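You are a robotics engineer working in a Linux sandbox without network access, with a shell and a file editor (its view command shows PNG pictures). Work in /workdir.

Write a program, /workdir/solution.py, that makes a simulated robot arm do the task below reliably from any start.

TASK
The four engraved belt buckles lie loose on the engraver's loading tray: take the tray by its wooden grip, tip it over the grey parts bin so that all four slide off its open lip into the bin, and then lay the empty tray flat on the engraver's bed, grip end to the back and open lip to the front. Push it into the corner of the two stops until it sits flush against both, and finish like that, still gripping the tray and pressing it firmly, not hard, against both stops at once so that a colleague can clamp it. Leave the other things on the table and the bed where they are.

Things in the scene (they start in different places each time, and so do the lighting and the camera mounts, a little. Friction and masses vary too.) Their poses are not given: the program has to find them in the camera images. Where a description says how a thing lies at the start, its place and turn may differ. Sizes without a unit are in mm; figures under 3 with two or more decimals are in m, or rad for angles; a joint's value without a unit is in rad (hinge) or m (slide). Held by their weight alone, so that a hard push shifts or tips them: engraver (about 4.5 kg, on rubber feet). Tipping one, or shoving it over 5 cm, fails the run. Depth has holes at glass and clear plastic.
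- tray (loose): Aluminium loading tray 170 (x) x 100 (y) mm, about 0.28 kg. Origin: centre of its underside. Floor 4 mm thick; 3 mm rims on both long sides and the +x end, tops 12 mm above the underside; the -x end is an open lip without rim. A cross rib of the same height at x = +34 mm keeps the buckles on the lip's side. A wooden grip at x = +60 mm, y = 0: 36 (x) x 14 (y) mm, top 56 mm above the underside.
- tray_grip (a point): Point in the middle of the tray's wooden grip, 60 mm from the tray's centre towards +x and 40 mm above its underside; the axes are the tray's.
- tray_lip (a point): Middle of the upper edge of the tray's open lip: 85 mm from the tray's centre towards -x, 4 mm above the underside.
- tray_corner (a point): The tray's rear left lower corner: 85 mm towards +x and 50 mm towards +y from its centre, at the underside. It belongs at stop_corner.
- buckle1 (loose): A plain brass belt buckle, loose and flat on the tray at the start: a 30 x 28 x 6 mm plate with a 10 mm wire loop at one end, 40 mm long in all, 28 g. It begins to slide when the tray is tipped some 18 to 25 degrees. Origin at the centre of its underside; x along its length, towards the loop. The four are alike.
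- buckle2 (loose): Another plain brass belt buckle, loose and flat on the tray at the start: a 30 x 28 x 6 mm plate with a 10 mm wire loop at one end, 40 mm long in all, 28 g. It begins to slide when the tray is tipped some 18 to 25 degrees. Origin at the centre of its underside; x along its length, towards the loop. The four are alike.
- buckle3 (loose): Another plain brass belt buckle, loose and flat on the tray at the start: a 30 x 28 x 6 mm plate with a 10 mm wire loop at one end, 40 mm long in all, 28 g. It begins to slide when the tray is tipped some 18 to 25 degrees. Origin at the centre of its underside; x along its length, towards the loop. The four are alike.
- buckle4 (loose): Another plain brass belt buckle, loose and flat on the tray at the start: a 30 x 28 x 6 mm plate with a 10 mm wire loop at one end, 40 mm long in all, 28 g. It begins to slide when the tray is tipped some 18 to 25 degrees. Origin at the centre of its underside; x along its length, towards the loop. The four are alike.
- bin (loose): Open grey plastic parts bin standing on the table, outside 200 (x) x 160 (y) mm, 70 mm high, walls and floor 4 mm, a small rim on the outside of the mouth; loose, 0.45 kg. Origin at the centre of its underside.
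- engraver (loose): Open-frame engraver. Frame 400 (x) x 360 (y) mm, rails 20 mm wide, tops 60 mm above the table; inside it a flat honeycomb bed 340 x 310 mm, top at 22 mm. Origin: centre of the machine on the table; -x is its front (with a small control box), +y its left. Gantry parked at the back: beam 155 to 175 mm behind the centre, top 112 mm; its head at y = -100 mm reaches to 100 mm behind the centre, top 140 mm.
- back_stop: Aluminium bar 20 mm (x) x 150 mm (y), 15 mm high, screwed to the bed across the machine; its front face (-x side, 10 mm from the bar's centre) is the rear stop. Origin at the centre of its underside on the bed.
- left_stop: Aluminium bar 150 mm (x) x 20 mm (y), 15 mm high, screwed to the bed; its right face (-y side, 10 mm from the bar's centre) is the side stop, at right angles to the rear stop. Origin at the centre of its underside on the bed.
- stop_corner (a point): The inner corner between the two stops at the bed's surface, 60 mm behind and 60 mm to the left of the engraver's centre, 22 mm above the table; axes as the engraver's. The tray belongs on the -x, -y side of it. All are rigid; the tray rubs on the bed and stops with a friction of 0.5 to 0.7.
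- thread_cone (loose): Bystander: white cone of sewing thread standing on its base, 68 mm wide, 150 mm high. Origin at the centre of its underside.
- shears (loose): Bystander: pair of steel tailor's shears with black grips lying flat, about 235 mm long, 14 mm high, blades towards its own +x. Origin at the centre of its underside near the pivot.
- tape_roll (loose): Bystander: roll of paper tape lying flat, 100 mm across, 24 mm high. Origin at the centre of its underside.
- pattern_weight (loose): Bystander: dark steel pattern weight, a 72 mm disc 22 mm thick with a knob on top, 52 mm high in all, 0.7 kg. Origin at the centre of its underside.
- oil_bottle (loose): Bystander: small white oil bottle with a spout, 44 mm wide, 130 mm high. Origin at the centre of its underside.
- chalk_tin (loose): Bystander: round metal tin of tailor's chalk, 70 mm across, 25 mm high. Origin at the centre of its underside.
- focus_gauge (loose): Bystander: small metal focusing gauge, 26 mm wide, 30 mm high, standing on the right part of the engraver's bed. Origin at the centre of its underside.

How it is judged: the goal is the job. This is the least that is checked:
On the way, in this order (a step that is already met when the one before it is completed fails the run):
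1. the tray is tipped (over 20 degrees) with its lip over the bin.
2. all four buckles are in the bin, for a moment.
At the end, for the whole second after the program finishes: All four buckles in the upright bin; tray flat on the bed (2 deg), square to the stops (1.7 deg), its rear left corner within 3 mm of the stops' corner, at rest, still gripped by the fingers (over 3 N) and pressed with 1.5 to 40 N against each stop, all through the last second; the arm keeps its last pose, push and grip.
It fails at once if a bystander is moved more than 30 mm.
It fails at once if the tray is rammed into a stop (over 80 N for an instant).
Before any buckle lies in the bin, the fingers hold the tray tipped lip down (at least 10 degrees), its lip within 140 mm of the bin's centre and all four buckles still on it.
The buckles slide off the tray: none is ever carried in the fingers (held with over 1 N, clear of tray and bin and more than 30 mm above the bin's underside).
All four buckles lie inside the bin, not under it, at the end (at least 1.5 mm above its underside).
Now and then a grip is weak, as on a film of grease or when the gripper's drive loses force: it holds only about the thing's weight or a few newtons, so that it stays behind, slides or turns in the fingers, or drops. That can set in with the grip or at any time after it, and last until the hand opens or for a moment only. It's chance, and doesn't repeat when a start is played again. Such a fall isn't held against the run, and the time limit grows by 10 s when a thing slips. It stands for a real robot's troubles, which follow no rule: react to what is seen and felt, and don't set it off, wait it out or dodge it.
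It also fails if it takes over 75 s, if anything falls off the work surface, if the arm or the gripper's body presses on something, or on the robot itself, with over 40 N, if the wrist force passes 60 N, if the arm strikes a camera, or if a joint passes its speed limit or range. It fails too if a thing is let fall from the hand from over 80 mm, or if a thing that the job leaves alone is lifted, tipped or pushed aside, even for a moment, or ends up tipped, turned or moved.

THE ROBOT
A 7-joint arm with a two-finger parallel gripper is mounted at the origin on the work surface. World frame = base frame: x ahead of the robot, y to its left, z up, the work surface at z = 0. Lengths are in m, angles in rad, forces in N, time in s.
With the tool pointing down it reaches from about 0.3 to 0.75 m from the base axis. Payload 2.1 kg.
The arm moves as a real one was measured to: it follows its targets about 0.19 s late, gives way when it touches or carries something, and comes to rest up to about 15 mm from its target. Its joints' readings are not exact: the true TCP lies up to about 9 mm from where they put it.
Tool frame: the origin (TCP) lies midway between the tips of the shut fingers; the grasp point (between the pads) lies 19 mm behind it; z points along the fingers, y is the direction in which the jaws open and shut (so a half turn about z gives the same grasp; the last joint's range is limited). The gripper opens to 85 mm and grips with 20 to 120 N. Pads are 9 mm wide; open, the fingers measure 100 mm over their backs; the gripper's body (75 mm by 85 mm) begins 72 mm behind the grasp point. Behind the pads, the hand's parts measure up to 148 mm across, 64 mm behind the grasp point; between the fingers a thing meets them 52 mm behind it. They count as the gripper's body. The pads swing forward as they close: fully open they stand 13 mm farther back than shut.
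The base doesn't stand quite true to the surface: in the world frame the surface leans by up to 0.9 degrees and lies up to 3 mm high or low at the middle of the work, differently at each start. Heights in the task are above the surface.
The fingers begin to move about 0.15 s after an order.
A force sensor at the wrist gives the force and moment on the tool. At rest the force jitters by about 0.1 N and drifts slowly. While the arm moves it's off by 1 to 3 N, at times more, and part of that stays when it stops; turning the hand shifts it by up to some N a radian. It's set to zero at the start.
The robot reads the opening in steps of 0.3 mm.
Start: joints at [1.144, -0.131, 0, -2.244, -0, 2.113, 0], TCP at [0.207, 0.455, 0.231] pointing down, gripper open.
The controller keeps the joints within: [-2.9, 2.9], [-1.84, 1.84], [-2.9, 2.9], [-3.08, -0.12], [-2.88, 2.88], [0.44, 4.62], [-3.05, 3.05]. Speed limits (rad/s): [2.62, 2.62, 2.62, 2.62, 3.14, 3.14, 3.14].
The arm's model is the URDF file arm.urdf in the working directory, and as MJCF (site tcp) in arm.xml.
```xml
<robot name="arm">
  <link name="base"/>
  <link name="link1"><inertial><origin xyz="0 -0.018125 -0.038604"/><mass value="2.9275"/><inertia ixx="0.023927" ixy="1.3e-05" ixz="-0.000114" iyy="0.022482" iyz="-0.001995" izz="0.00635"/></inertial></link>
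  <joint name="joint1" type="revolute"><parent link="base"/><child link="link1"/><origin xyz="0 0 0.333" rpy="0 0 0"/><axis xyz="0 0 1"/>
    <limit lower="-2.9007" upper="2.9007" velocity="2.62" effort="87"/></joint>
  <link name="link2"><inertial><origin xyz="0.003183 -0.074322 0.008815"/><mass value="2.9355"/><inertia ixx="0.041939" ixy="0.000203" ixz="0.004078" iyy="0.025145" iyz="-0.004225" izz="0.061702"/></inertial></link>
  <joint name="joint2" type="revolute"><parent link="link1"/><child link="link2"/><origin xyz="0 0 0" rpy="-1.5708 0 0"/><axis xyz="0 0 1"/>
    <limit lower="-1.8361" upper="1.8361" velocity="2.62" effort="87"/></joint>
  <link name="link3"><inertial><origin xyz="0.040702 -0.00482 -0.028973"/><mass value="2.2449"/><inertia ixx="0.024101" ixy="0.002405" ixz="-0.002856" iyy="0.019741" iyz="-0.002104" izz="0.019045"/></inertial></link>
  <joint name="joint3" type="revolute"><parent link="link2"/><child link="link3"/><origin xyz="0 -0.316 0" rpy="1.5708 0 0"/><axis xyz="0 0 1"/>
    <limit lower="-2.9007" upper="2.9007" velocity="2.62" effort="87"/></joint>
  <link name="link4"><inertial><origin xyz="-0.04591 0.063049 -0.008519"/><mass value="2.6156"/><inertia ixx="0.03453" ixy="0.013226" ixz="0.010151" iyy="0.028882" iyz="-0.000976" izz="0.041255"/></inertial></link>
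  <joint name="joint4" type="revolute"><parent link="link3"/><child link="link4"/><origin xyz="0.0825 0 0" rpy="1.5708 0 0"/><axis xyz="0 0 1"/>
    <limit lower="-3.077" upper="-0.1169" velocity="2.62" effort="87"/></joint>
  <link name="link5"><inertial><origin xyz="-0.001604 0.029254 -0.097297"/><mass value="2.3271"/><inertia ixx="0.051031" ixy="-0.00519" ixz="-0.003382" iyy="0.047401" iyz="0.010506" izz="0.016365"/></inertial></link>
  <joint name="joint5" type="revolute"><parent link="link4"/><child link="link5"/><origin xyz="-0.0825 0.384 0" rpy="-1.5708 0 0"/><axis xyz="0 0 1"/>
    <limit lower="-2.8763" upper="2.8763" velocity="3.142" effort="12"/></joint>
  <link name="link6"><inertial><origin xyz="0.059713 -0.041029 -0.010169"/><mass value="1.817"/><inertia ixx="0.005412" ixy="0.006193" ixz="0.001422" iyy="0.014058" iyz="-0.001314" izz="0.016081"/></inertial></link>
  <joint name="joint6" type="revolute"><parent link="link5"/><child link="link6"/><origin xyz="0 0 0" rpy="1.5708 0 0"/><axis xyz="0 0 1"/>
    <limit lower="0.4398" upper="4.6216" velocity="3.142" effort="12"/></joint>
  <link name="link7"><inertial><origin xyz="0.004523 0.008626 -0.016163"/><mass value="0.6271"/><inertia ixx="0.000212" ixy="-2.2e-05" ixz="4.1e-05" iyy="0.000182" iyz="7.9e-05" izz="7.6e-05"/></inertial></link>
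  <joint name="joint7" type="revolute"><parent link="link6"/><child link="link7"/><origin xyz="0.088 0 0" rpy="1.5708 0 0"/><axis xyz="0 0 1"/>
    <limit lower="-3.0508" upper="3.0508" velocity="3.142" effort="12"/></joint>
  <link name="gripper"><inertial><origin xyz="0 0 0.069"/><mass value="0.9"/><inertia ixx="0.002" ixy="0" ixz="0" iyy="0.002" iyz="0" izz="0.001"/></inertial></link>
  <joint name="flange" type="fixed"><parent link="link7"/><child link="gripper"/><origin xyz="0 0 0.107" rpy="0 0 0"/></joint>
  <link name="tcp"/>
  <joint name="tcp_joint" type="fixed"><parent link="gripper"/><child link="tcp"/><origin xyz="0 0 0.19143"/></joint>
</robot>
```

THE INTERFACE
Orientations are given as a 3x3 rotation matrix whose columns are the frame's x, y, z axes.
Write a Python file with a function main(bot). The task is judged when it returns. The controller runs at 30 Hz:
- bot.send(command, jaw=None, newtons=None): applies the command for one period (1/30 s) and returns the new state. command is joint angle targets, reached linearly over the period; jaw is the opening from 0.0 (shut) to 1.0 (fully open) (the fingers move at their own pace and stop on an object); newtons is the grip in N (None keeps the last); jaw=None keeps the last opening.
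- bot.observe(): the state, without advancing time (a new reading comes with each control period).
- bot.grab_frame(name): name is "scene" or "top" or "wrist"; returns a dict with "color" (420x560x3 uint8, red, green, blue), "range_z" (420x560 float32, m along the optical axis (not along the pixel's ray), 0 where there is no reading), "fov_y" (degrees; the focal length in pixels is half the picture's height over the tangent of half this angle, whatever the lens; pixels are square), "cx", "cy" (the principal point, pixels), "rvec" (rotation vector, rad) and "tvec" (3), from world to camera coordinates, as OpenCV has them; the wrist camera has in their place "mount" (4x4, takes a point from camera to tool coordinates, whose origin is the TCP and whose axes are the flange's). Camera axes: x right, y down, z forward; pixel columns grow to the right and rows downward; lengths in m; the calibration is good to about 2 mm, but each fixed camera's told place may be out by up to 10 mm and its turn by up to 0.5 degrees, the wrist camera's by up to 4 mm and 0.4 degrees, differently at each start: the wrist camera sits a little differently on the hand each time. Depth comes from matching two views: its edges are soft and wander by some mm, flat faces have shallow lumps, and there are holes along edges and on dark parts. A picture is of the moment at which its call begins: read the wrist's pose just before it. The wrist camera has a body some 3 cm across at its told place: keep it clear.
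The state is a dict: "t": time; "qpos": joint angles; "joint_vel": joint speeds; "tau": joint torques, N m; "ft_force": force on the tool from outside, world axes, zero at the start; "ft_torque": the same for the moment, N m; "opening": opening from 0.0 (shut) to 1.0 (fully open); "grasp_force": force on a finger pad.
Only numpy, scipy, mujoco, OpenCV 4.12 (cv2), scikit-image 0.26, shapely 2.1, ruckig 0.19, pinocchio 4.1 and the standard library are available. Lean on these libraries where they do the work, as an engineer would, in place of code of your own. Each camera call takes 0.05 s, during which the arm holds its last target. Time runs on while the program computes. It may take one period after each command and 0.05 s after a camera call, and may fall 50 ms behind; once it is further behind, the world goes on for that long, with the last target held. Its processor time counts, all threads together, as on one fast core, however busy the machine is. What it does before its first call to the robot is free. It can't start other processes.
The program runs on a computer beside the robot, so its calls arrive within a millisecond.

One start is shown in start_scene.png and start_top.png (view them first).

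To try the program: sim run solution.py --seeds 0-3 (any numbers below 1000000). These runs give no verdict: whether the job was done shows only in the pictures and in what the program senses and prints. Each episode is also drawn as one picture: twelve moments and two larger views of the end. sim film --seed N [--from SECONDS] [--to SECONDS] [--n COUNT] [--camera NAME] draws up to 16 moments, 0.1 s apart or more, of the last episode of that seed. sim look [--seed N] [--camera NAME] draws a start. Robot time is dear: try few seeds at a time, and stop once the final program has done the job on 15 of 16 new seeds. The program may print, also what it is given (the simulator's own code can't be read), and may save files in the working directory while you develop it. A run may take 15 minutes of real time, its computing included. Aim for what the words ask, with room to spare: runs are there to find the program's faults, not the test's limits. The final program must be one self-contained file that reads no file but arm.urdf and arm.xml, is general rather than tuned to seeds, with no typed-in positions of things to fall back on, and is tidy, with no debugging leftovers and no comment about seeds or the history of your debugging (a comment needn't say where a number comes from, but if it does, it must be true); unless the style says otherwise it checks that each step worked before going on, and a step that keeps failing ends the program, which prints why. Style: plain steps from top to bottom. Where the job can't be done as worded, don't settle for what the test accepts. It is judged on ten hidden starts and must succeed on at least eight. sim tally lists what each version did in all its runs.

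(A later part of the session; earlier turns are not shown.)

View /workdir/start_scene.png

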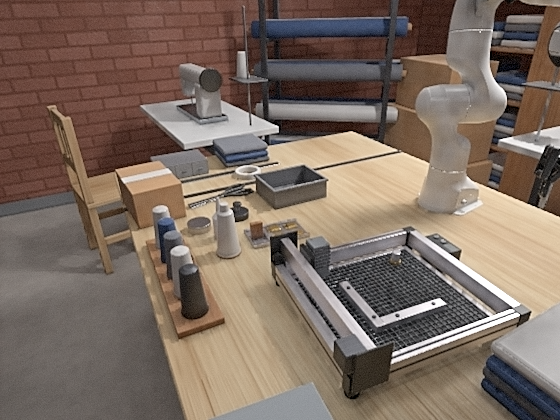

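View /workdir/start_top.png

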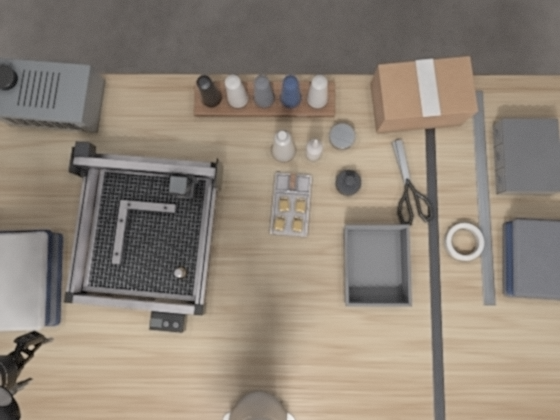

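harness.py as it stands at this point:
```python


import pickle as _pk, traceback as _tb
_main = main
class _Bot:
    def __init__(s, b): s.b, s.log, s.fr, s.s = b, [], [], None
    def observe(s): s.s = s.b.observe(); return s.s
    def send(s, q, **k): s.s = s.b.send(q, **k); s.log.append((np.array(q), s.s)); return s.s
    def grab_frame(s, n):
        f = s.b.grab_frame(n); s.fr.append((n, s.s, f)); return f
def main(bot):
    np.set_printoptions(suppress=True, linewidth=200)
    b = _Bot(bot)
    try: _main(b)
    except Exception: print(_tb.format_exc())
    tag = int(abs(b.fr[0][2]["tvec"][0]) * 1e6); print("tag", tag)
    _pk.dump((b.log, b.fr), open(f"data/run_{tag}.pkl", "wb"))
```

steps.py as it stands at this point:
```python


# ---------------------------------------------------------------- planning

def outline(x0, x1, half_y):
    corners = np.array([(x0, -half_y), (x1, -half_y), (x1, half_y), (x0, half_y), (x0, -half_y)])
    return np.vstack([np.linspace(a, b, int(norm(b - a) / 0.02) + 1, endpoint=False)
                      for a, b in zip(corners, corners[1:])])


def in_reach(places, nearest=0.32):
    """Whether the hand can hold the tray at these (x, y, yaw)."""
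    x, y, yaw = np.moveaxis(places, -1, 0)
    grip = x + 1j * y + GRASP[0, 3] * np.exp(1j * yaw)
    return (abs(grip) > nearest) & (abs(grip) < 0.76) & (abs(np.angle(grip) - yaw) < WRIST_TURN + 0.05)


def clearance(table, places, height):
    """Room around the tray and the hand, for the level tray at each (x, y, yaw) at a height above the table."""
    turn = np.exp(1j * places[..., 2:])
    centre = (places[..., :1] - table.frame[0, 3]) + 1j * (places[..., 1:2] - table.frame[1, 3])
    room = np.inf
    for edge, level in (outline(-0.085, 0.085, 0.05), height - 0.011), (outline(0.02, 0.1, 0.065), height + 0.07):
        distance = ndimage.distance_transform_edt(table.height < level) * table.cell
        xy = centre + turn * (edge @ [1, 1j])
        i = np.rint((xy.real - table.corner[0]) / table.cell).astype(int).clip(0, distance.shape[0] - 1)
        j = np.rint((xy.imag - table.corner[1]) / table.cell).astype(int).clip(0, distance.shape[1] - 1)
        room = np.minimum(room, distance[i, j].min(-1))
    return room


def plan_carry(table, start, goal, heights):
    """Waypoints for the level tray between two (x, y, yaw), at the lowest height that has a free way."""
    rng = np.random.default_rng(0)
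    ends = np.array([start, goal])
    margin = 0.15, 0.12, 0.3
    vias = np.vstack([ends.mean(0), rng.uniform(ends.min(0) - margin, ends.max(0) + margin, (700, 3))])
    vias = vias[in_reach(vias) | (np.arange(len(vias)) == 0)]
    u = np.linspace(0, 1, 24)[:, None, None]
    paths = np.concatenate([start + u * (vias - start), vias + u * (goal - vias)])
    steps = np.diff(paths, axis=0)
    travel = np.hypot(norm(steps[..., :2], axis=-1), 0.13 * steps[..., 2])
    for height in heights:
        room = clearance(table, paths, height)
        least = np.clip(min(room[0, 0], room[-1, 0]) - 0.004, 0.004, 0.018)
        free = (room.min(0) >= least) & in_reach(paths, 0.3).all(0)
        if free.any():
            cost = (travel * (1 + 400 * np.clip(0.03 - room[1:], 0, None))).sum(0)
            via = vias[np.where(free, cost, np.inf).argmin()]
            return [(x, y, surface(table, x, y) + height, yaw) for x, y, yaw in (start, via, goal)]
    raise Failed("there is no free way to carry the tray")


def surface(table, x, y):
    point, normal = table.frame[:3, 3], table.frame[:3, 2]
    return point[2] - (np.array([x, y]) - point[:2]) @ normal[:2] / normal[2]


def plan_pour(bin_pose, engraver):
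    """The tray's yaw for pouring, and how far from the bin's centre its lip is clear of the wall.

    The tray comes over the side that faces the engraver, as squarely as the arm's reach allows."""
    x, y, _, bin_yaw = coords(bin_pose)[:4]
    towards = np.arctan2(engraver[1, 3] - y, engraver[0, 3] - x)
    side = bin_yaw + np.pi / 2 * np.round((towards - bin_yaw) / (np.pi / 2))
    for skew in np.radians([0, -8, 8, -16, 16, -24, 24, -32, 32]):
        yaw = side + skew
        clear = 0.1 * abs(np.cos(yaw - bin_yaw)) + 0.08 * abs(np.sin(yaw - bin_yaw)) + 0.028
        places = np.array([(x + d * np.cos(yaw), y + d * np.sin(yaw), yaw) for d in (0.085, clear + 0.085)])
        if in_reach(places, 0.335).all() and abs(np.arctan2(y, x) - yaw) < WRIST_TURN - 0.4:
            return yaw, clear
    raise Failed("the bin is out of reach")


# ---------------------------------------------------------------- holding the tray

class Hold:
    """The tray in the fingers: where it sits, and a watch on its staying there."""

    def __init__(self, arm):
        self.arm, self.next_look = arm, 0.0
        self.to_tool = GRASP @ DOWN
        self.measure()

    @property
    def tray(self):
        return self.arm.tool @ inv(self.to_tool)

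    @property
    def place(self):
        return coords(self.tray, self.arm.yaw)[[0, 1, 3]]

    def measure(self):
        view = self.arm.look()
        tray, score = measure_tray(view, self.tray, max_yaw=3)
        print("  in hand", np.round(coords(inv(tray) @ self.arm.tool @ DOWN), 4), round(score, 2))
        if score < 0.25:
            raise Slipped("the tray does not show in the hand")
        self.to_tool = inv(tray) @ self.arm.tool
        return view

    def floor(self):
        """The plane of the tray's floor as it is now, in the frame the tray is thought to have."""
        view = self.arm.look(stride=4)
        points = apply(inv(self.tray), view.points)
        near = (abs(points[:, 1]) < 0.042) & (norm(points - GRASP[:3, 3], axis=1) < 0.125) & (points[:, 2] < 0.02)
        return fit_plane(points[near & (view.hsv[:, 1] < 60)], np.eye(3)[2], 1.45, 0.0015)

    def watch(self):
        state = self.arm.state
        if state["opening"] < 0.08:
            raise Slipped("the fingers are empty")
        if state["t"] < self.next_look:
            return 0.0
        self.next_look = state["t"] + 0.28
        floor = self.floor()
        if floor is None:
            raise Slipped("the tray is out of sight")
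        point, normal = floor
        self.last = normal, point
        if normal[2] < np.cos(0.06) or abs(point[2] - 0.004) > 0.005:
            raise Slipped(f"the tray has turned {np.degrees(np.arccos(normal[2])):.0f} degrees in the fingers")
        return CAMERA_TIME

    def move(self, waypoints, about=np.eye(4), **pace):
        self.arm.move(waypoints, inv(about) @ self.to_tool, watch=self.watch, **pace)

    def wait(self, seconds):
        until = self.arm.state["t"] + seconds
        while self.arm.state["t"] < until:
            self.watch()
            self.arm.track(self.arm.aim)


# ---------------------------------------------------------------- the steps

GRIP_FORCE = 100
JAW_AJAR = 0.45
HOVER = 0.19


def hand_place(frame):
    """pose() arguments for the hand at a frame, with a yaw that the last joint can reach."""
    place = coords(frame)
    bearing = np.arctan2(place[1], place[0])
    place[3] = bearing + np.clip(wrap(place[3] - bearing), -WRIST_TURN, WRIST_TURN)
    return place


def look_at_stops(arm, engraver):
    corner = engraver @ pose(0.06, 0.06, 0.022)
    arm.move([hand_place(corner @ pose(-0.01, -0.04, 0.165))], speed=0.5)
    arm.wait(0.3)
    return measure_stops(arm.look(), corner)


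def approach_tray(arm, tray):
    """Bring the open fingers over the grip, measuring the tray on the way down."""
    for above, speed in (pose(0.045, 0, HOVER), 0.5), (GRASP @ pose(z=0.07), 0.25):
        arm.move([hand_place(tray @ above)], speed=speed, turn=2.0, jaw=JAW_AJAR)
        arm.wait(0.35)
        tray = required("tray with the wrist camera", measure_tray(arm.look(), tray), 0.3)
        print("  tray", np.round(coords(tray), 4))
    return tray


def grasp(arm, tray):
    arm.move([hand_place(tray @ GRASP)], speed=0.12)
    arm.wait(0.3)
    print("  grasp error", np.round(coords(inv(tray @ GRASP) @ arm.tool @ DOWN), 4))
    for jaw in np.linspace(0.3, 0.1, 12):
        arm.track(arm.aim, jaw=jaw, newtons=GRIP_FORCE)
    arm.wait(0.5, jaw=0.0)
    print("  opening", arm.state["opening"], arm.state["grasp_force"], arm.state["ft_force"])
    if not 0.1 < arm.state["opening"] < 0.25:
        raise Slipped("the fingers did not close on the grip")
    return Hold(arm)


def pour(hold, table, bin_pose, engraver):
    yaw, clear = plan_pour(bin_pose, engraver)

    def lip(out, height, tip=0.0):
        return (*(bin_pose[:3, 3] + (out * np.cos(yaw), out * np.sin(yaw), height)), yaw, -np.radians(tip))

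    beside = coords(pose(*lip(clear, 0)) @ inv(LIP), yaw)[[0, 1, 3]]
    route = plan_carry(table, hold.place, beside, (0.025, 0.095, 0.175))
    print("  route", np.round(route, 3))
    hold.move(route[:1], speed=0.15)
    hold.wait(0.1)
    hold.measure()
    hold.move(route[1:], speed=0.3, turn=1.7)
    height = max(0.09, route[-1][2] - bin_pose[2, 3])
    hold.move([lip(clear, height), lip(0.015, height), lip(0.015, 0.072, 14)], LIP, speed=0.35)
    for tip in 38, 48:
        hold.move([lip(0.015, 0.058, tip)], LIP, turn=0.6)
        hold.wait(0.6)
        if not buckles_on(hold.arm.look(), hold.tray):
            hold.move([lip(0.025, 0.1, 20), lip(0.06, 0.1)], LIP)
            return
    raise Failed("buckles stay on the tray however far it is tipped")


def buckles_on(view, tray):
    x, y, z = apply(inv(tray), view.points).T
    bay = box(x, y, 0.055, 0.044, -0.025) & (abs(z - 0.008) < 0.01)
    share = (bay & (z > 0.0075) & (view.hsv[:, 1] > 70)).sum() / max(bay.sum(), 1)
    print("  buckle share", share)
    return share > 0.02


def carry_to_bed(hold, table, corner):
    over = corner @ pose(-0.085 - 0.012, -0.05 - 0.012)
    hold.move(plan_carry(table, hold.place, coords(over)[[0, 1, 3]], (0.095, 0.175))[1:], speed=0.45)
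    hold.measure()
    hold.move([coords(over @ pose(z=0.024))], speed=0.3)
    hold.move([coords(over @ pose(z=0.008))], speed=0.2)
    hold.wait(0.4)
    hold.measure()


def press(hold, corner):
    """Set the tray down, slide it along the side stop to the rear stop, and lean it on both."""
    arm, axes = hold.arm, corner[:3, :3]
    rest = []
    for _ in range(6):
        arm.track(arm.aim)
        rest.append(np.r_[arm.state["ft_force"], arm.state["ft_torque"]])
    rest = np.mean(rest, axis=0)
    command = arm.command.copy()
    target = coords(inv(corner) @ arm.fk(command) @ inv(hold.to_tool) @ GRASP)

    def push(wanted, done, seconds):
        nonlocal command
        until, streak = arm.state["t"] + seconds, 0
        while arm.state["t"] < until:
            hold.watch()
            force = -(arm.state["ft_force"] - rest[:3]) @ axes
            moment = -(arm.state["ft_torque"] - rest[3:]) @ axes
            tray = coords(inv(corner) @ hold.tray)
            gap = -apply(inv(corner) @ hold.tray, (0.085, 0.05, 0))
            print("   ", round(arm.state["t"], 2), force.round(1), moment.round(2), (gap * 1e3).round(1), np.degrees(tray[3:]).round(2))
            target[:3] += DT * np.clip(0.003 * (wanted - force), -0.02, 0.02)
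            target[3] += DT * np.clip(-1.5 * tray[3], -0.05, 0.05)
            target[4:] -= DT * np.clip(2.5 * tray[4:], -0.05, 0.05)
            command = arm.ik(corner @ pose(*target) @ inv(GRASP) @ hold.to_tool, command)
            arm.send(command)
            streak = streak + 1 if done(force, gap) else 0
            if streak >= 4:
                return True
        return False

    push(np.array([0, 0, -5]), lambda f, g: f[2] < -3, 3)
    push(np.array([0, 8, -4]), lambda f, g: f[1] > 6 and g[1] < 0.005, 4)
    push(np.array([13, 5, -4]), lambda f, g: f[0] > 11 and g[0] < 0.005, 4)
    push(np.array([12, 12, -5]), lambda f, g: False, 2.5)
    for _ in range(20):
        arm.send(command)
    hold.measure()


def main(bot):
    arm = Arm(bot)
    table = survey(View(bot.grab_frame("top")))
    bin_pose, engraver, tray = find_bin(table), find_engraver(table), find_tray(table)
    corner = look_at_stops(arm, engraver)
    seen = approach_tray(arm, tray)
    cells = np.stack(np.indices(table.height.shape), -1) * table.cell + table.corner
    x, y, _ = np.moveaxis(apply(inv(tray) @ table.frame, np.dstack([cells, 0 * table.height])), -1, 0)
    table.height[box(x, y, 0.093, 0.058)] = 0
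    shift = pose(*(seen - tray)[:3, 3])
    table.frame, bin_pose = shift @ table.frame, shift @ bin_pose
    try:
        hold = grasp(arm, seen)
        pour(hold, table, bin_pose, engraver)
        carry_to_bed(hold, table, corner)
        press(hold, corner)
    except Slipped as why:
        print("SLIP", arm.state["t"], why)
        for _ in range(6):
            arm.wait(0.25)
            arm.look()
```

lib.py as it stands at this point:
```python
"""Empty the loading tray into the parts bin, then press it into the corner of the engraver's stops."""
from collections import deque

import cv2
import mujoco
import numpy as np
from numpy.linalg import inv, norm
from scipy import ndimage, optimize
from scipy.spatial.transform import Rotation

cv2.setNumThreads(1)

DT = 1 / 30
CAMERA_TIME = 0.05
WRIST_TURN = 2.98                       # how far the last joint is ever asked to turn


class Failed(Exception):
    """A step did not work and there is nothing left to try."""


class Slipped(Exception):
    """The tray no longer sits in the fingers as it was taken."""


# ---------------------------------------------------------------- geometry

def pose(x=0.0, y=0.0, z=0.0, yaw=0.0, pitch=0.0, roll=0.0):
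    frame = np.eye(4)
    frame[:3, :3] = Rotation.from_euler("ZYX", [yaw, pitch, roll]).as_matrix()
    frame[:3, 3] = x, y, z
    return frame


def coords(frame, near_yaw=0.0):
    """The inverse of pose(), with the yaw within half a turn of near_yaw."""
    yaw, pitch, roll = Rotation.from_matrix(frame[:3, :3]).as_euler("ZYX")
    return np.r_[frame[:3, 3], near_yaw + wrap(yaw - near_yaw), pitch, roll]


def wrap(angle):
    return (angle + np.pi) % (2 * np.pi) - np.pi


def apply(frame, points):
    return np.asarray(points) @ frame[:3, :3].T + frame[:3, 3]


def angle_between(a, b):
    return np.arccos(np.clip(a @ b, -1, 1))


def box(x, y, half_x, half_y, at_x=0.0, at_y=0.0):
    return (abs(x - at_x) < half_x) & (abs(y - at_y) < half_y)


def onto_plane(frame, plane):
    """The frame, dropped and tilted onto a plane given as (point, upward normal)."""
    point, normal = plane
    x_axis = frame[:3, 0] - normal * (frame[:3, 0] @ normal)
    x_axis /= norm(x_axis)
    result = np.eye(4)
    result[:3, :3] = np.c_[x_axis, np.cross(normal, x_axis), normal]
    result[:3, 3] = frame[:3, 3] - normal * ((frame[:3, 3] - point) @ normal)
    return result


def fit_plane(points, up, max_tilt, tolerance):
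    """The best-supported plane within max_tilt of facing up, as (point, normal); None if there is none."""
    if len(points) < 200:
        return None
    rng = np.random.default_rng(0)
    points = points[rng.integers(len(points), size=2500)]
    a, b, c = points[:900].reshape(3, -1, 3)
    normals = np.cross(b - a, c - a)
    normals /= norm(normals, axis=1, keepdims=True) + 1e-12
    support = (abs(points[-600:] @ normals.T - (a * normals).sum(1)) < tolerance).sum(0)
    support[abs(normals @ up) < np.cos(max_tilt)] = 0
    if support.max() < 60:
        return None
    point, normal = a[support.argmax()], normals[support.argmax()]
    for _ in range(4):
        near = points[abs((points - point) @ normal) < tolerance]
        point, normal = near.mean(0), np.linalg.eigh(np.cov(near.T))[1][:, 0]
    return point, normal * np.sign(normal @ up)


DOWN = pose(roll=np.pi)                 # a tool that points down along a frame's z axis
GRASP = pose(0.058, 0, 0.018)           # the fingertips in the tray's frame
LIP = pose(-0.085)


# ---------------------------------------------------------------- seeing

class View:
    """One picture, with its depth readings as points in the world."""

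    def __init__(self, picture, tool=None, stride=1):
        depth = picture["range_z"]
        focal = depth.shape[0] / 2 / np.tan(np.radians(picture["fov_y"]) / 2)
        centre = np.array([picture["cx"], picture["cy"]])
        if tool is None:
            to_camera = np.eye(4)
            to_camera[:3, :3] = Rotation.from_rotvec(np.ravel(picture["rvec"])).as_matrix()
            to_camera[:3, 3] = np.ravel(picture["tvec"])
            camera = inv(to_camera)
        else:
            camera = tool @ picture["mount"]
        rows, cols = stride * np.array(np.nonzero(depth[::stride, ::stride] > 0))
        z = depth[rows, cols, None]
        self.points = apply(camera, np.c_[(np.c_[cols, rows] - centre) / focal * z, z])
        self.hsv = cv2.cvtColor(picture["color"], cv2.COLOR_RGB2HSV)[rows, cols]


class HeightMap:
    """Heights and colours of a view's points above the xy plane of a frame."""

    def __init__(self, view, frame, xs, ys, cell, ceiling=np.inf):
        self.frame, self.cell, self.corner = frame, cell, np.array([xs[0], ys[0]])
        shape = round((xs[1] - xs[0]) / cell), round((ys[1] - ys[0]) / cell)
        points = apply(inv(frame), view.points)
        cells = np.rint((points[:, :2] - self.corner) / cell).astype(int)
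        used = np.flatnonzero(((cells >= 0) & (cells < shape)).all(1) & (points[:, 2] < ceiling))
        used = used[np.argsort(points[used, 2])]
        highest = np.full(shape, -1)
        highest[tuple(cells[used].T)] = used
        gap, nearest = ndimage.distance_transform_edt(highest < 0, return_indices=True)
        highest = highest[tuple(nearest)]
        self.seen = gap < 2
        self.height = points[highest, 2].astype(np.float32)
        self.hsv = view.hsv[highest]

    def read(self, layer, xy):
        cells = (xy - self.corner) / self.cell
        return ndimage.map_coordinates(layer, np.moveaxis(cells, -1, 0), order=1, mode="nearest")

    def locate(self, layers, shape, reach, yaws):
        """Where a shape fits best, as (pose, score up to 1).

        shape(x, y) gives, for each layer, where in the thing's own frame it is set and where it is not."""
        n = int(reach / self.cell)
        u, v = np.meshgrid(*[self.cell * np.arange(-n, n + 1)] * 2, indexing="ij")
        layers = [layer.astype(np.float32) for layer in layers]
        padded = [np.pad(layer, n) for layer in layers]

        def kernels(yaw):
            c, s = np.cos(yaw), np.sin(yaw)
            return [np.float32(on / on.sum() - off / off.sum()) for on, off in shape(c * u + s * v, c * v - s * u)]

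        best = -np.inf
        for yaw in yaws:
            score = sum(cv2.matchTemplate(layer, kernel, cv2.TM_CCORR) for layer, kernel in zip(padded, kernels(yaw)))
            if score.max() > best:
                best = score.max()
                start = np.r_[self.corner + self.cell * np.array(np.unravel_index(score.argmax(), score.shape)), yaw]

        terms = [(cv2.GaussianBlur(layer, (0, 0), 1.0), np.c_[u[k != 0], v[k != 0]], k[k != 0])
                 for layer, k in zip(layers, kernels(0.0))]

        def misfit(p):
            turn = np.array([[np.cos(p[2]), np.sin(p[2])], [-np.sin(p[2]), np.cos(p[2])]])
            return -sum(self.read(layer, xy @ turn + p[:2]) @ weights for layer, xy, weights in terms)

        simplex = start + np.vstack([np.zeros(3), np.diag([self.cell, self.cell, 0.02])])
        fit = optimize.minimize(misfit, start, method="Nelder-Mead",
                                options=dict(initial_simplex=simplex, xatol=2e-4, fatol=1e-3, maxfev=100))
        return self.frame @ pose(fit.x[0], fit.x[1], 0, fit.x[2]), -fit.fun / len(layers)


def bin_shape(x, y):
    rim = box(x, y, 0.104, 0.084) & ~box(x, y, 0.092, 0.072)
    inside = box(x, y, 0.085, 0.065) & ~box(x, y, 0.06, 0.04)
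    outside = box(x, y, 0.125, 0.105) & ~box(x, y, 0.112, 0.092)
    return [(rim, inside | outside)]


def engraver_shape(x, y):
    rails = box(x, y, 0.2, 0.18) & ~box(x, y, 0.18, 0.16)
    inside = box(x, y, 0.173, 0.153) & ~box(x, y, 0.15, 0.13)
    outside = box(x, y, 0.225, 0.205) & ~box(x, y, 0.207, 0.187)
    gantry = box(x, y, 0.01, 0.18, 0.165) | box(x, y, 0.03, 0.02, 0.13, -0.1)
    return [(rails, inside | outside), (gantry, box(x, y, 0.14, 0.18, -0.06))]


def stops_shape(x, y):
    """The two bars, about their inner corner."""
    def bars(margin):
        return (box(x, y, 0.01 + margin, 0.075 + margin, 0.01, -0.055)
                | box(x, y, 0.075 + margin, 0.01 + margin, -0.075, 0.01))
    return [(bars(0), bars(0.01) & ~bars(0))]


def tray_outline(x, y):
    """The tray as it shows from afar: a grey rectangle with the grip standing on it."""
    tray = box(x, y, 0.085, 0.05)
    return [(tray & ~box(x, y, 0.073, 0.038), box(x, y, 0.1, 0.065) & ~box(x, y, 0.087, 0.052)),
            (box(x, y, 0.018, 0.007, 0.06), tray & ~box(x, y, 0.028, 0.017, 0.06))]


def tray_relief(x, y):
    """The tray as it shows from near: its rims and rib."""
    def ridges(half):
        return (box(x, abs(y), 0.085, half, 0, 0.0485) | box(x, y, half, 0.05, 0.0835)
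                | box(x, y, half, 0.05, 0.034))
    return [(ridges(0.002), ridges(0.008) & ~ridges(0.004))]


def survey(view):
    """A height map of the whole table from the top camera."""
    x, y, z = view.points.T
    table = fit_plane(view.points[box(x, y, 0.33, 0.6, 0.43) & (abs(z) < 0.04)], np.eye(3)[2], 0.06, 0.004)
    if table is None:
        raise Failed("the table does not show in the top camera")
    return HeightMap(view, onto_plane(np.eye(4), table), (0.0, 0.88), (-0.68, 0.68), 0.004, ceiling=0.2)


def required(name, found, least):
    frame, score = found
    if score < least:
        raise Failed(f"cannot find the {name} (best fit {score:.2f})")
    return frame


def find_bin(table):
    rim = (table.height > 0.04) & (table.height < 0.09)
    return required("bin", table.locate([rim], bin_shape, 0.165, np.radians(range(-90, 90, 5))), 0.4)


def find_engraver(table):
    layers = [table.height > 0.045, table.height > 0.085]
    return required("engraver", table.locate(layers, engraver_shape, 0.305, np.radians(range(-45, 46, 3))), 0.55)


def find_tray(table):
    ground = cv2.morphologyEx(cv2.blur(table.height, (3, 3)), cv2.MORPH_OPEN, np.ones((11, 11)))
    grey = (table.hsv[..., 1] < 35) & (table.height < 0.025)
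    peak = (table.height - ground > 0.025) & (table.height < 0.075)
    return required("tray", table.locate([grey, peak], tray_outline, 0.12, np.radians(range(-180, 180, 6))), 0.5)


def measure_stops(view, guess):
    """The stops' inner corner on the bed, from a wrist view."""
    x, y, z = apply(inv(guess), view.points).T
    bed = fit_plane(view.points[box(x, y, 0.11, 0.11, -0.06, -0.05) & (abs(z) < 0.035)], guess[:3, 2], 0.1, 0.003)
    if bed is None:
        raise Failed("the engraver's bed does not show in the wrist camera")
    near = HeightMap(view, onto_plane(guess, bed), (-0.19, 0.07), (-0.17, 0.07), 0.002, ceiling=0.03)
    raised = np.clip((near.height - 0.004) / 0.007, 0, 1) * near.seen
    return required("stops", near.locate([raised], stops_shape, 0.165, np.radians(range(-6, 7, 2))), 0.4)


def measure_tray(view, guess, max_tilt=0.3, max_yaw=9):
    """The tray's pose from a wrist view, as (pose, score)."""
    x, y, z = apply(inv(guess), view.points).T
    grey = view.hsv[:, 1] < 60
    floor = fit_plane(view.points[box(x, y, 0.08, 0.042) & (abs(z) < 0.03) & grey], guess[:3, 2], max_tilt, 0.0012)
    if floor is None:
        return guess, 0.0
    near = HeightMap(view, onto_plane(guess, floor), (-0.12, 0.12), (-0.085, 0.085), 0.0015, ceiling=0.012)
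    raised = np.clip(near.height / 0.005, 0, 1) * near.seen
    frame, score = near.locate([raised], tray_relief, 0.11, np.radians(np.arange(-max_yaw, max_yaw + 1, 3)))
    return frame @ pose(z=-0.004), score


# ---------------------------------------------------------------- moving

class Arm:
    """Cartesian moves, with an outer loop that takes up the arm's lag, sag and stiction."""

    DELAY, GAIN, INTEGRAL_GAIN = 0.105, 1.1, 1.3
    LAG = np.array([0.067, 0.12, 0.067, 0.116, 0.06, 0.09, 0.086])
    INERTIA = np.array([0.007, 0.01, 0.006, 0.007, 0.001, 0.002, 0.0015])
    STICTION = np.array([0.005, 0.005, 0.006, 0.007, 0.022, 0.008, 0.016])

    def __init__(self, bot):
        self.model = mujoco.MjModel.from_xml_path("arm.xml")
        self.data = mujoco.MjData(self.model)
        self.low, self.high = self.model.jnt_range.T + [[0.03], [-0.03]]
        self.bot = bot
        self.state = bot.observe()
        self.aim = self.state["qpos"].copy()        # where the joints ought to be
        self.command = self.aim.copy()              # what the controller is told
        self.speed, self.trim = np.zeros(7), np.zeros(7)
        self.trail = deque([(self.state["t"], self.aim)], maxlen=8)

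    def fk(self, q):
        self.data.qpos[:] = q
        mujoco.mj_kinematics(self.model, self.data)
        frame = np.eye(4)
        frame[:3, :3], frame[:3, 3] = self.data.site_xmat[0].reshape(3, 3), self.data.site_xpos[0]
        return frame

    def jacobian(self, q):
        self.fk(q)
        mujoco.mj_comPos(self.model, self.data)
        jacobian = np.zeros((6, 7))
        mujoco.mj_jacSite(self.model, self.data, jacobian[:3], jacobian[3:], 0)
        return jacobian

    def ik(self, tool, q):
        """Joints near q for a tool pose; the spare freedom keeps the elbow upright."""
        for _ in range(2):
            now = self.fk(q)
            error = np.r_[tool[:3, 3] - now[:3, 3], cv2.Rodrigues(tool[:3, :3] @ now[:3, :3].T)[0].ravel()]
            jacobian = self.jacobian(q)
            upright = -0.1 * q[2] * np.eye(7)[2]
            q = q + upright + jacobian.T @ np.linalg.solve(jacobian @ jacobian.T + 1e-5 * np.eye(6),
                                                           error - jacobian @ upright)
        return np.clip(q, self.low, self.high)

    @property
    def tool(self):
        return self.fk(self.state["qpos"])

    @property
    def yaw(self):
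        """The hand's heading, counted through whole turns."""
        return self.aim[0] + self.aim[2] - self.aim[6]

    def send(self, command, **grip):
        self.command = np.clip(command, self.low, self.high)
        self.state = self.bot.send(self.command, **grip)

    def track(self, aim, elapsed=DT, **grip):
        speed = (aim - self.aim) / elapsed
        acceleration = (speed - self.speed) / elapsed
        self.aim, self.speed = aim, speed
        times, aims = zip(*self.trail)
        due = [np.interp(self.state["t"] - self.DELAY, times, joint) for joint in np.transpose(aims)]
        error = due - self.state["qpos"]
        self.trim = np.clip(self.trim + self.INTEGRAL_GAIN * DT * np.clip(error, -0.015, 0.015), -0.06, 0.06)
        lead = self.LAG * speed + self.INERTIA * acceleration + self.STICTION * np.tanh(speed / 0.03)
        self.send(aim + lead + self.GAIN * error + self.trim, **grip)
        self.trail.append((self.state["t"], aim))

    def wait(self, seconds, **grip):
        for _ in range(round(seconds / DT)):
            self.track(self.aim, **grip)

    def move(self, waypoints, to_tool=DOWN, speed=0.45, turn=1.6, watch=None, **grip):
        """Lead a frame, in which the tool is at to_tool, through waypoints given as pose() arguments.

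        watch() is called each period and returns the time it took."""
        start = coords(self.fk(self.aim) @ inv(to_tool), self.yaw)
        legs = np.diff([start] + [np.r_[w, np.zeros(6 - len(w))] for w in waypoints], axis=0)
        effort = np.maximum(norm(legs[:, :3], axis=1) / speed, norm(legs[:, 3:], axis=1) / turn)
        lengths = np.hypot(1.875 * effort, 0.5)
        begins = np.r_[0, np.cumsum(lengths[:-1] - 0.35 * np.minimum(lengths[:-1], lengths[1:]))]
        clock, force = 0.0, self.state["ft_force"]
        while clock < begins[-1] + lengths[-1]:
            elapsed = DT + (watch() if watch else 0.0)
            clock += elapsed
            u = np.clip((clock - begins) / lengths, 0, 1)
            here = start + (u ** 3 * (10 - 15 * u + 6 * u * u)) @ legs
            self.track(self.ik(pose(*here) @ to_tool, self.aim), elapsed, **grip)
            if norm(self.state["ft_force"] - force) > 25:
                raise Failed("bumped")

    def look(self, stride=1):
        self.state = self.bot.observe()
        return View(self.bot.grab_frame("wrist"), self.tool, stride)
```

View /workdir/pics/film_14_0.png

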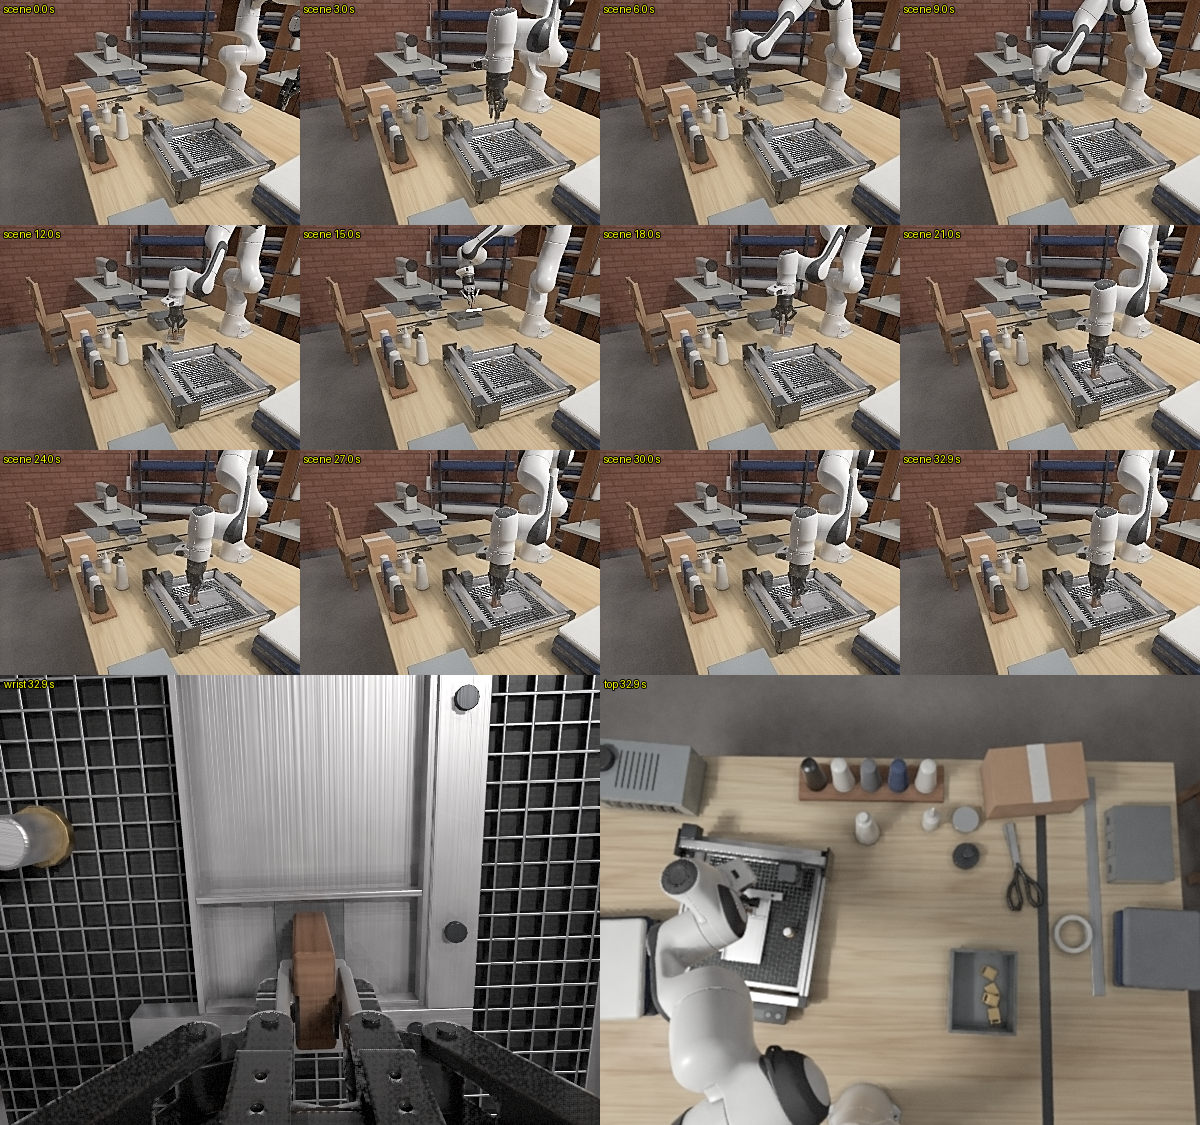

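```bash
cd /workdir; rm data/run_*; cat > harness.py <<'E'


import pickle as _pk, traceback as _tb, os as _os
_main = main
class _Bot:
    def __init__(s, b): s.b, s.log, s.fr, s.s = b, [], [], None
    def observe(s): s.s = s.b.observe(); return s.s
    def send(s, q, **k): s.s = s.b.send(q, **k); s.log.append((np.array(q), s.s)); return s.s
    def grab_frame(s, n):
        f = s.b.grab_frame(n); s.fr.append((n, s.s, f)); return f
def _pack(f):
    f = dict(f); f["color"] = cv2.imencode(".jpg", f["color"], [1, 95])[1]
    f["range_z"] = cv2.imencode(".png", (f["range_z"].clip(0, 6) * 1e4).round().astype("u2"))[1]; return f
def main(bot):
    np.set_printoptions(suppress=True, linewidth=200)
    b = _Bot(bot)
    try: _main(b)
    except Exception: print(_tb.format_exc())
    tag = int(abs(b.fr[0][2]["tvec"][0]) * 1e6); print("tag", tag)
    _pk.dump((b.log, None), open(f"data/run_{tag}.pkl", "wb"))
    fr = [(n, s, _pack(f)) for n, s, f in b.fr]
    for i in range(0, 400, 40):
        _pk.dump(fr[i:i + 40], open(f"data/fr_{tag}_{i:03d}.pkl", "wb"))
E
python - <<'E'
s=open('steps.py').read()
a=s.index("def press(");b=s.index("def main(")
s=s[:a]+'''def press(hold, corner):
    """Set the tray down, slide it along the side stop to the rear stop, and lean it on both."""
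    arm, axes = hold.arm, corner[:3, :3]
    rest = []
    for _ in range(6):
        arm.track(arm.aim)
        rest.append(np.r_[arm.state["ft_force"], arm.state["ft_torque"]])
    rest = np.mean(rest, axis=0)
    middle = pose(0.01, 0, 0.005)
    to_tool = inv(middle) @ hold.to_tool
    target = coords(inv(corner) @ arm.fk(arm.command) @ inv(to_tool))

    def push(wanted, done, seconds):
        until, streak, n = arm.state["t"] + seconds, 0, 0
        while arm.state["t"] < until:
            hold.watch()
            force, moment = rest[:3] - arm.state["ft_force"], rest[3:] - arm.state["ft_torque"]
            moment = (moment + np.cross(apply(arm.tool, (0, 0, -0.1914)) - (hold.tray @ middle)[:3, 3], force)) @ axes
            force = force @ axes
            tray = coords(inv(corner) @ hold.tray)
            gap = -apply(inv(corner) @ hold.tray, (0.085, 0.05, 0))
            n += 1
            if n % 6 == 1: print("   ", round(arm.state["t"], 2), force.round(1), moment.round(2), (gap * 1e3).round(1), np.degrees(tray[3:]).round(2))
            target[:3] += DT * np.clip(0.004 * (wanted - force), -0.02, 0.02)
            target[3:] -= DT * np.clip(0.07 * moment[::-1], -0.06, 0.06)
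            arm.send(arm.ik(corner @ pose(*target) @ to_tool, arm.command))
            streak = streak + 1 if done(force, gap) else 0
            if streak >= 4:
                return True
        return False

    push(np.array([0, 0, -6]), lambda f, g: f[2] < -3.5, 3)
    push(np.array([0, 9, -5]), lambda f, g: f[1] > 6.5 and g[1] < 0.005, 4)
    push(np.array([14, 5, -5]), lambda f, g: f[0] > 11 and g[0] < 0.006, 4)
    push(np.array([12, 12, -6]), lambda f, g: False, 2.5)
    for _ in range(20):
        arm.send(arm.command)
    hold.measure()


'''+s[b:]
s=s.replace("""        self.to_tool = inv(tray) @ self.arm.tool
""","""        x, y, z, _, pitch, roll = coords(inv(tray) @ self.arm.tool @ DOWN)
        self.to_tool = pose(x, y, z, 0, pitch, roll) @ DOWN
""")
open('steps.py','w').write(s)
s=open('lib.py').read()
s=s.replace("0.105, 1.1, 1.3","0.105, 0.5, 1.3")
open('lib.py','w').write(s)
E
cat lib.py steps.py harness.py > dev.py; sim run dev.py --seeds 2
```

```text
seed 2: ran (31.29 s, 1.82 s of it while the program computed)
  peaks (forces smoothed over 0.04 s; joint_speed as a share of its limit): {'wrist_N': 17.19, 'joint_speed': 0.66}
  printed:
      tray [ 0.5645 -0.0012  0.0038  0.3253 -0.0221  0.0004]
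      tray [ 0.5624  0.0002  0.003   0.3253 -0.022  -0.0014]
      grasp error [ 0.0019 -0.0003  0.0028  0.001  -0.0033  0.0019]
      opening 0.1270023419203747 97.97401269206603 [-1.85531608 -0.19115669  3.76627905]
      in hand [ 0.061  -0.002   0.0212  0.     -0.0019  0.001 ] 0.53
      route [[ 0.561  0.001  0.028  0.326]
     [ 0.485 -0.064  0.027  0.2  ]
     [ 0.338 -0.154  0.025  1.431]]
      in hand [ 0.0611 -0.0025  0.0213  0.      0.0049 -0.0021] 0.5
      buckle share 0.0
      in hand [ 0.0604 -0.0014  0.0216 -0.      0.0435 -0.0041] 0.52
      in hand [ 0.0604 -0.0019  0.0216  0.      0.043  -0.003 ] 0.51
        19.85 [0.  0.1 0. ] [-0.02  0.    0.01] [ 9.5 11.6 -9.1] [-0.21 -0.02 -0.55]
        20.1 [-0.1 -0.1  0.1] [ 0.03 -0.01 -0.  ] [10.1 11.8 -8.5] [-0.18  0.04 -0.52]
        20.35 [-0.1  0.2 -0. ] [-0.04 -0.03 -0.01] [10.9 12.4 -6.1] [-0.18  0.02 -0.52]
        20.6 [ 0.8  0.5 -3.8] [-0.15 -0.03 -0.02] [11.  12.6 -2.2] [-0.18  0.02 -0.52]
        20.85 [ 0.5  0.9 -3.4] [-0.03  0.01  0.02] [10.9 12.4 -2.2] [-0.1  -0.01 -0.48]
        21.07 [ 1.   1.5 -6. ] [-0.06  0.08  0.02] [10.8 12.3 -2.1] [-0.05 -0.04 -0.45]
        21.27 [ 1.1  1.9 -6. ] [-0.06  0.07  0.02] [10.8 12.3 -2.1] [-0.03 -0.05 -0.43]
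        21.52 [-0.5  1.3 -3.3] [-0.04 -0.04  0.01] [10.7 11.5 -2.3] [ 0.02 -0.13 -0.37]
        21.77 [-0.8  1.6 -4.2] [-0.09 -0.06  0.  ] [11.6  8.7 -2.3] [ 0.27 -0.28 -0.25]
        22.02 [-1.3  1.9 -4.6] [-0.14 -0.13  0.03] [12.7  6.4 -2.4] [ 0.46 -0.35 -0.18]
        22.27 [-0.3  2.1 -5.1] [-0.05 -0.09 -0.01] [13.2  3.9 -2.4] [ 0.53 -0.34 -0.07]
        22.52 [ 0.8  7.3 -9.4] [0.68 0.   0.19] [13.  -0.1 -2.5] [ 0.7  -0.41  0.08]
        22.77 [ 0.5  5.6 -5.9] [ 0.28 -0.08  0.15] [13.  -0.  -2.5] [ 0.7  -0.38  0.06]
        22.97 [ 0.4  6.4 -5.6] [0.35 0.01 0.2 ] [13.2 -0.1 -2.5] [ 0.71 -0.27 -0.02]
        23.18 [ 0.2  7.1 -5.8] [0.43 0.06 0.26] [13.3 -0.2 -2.4] [ 0.75 -0.1  -0.22]
        23.43 [ 1.   7.2 -5.6] [0.42 0.14 0.2 ] [13.3 -0.1 -2.3] [ 0.66  0.06 -0.44]
        23.68 [ 2.2  6.8 -5.7] [0.44 0.07 0.11] [13.1  0.1 -2.2] [ 0.54  0.33 -0.67]
        23.93 [ 3.6  6.7 -5.6] [0.34 0.04 0.11] [12.7  0.2 -2.1] [ 0.44  0.64 -0.89]
        24.18 [ 3.3  6.  -5.4] [ 0.42 -0.09  0.02] [11.5  0.3 -2.1] [ 0.36  0.9  -1.11]
        24.38 [ 3.7  6.2 -5.2] [ 0.34 -0.01  0.  ] [ 9.1  0.4 -2. ] [ 0.25  1.01 -1.24]
        24.63 [ 3.5  6.3 -4.9] [ 0.35 -0.08 -0.02] [ 5.6  0.5 -1.9] [ 0.1   1.14 -1.43]
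        24.88 [ 5.3  6.2 -5.5] [ 0.27 -0.03  0.03] [ 3.9  0.7 -1.6] [ 0.09  1.39 -1.71]
        25.13 [ 6.7  6.4 -5.7] [ 0.13 -0.07  0.04] [ 3.9  0.8 -1.4] [ 0.09  1.76 -1.98]
        25.38 [ 8.5  5.9 -5.8] [-0.   -0.2   0.04] [ 3.8  1.  -1.3] [ 0.06  2.11 -2.22]
        25.63 [10.3  5.  -6.3] [-0.1  -0.39  0.03] [ 3.6  1.2 -1.2] [ 0.03  2.5  -2.49]
        25.88 [11.2  4.4 -5.8] [-0.16 -0.6   0.01] [ 3.5  1.4 -1.1] [-0.    2.92 -2.77]
        25.98 [11.7  4.6 -5.9] [-0.17 -0.59  0.01] [ 3.5  1.4 -1. ] [-0.03  3.11 -2.86]
        26.23 [12.4  5.3 -6.7] [-0.15 -0.6   0.05] [ 3.4  1.5 -0.9] [-0.09  3.64 -3.11]
        26.48 [12.1  6.5 -7. ] [ 0.02 -0.61  0.11] [ 3.5  1.5 -0.8] [-0.12  4.16 -3.44]
        26.73 [12.2  7.9 -7. ] [ 0.14 -0.51  0.16] [ 3.6  1.5 -0.7] [-0.13  4.68 -3.8 ]
        26.93 [12.3  8.7 -6.9] [ 0.26 -0.46  0.18] [ 3.6  1.5 -0.6] [-0.15  5.11 -4.09]
        27.18 [11.8  9.6 -7. ] [ 0.35 -0.5   0.2 ] [ 3.7  1.5 -0.5] [-0.17  5.64 -4.46]
        27.43 [12.  10.4 -7.3] [ 0.43 -0.39  0.21] [ 3.8  1.5 -0.3] [-0.2   6.19 -4.85]
        27.68 [11.4 10.8 -7.1] [ 0.54 -0.49  0.22] [ 3.9  1.5 -0.2] [-0.24  6.74 -5.22]
        27.93 [11.7 11.  -6.9] [ 0.6  -0.47  0.19] [ 3.9  1.6 -0.1] [-0.34  7.28 -5.63]
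        28.18 [11.5 11.4 -7.1] [ 0.62 -0.45  0.17] [3.8 1.7 0. ] [-0.53  7.85 -6.07]
        28.43 [11.2 11.5 -6.8] [ 0.67 -0.51  0.12] [3.8 1.9 0.1] [-0.72  8.42 -6.51]
      in hand [ 0.0603 -0.0009  0.0216  0.      0.0389 -0.0024] 0.45
    tag 56833
seed 2 drawn, picture: /workdir/pics/film_15_2.png
1 run
```

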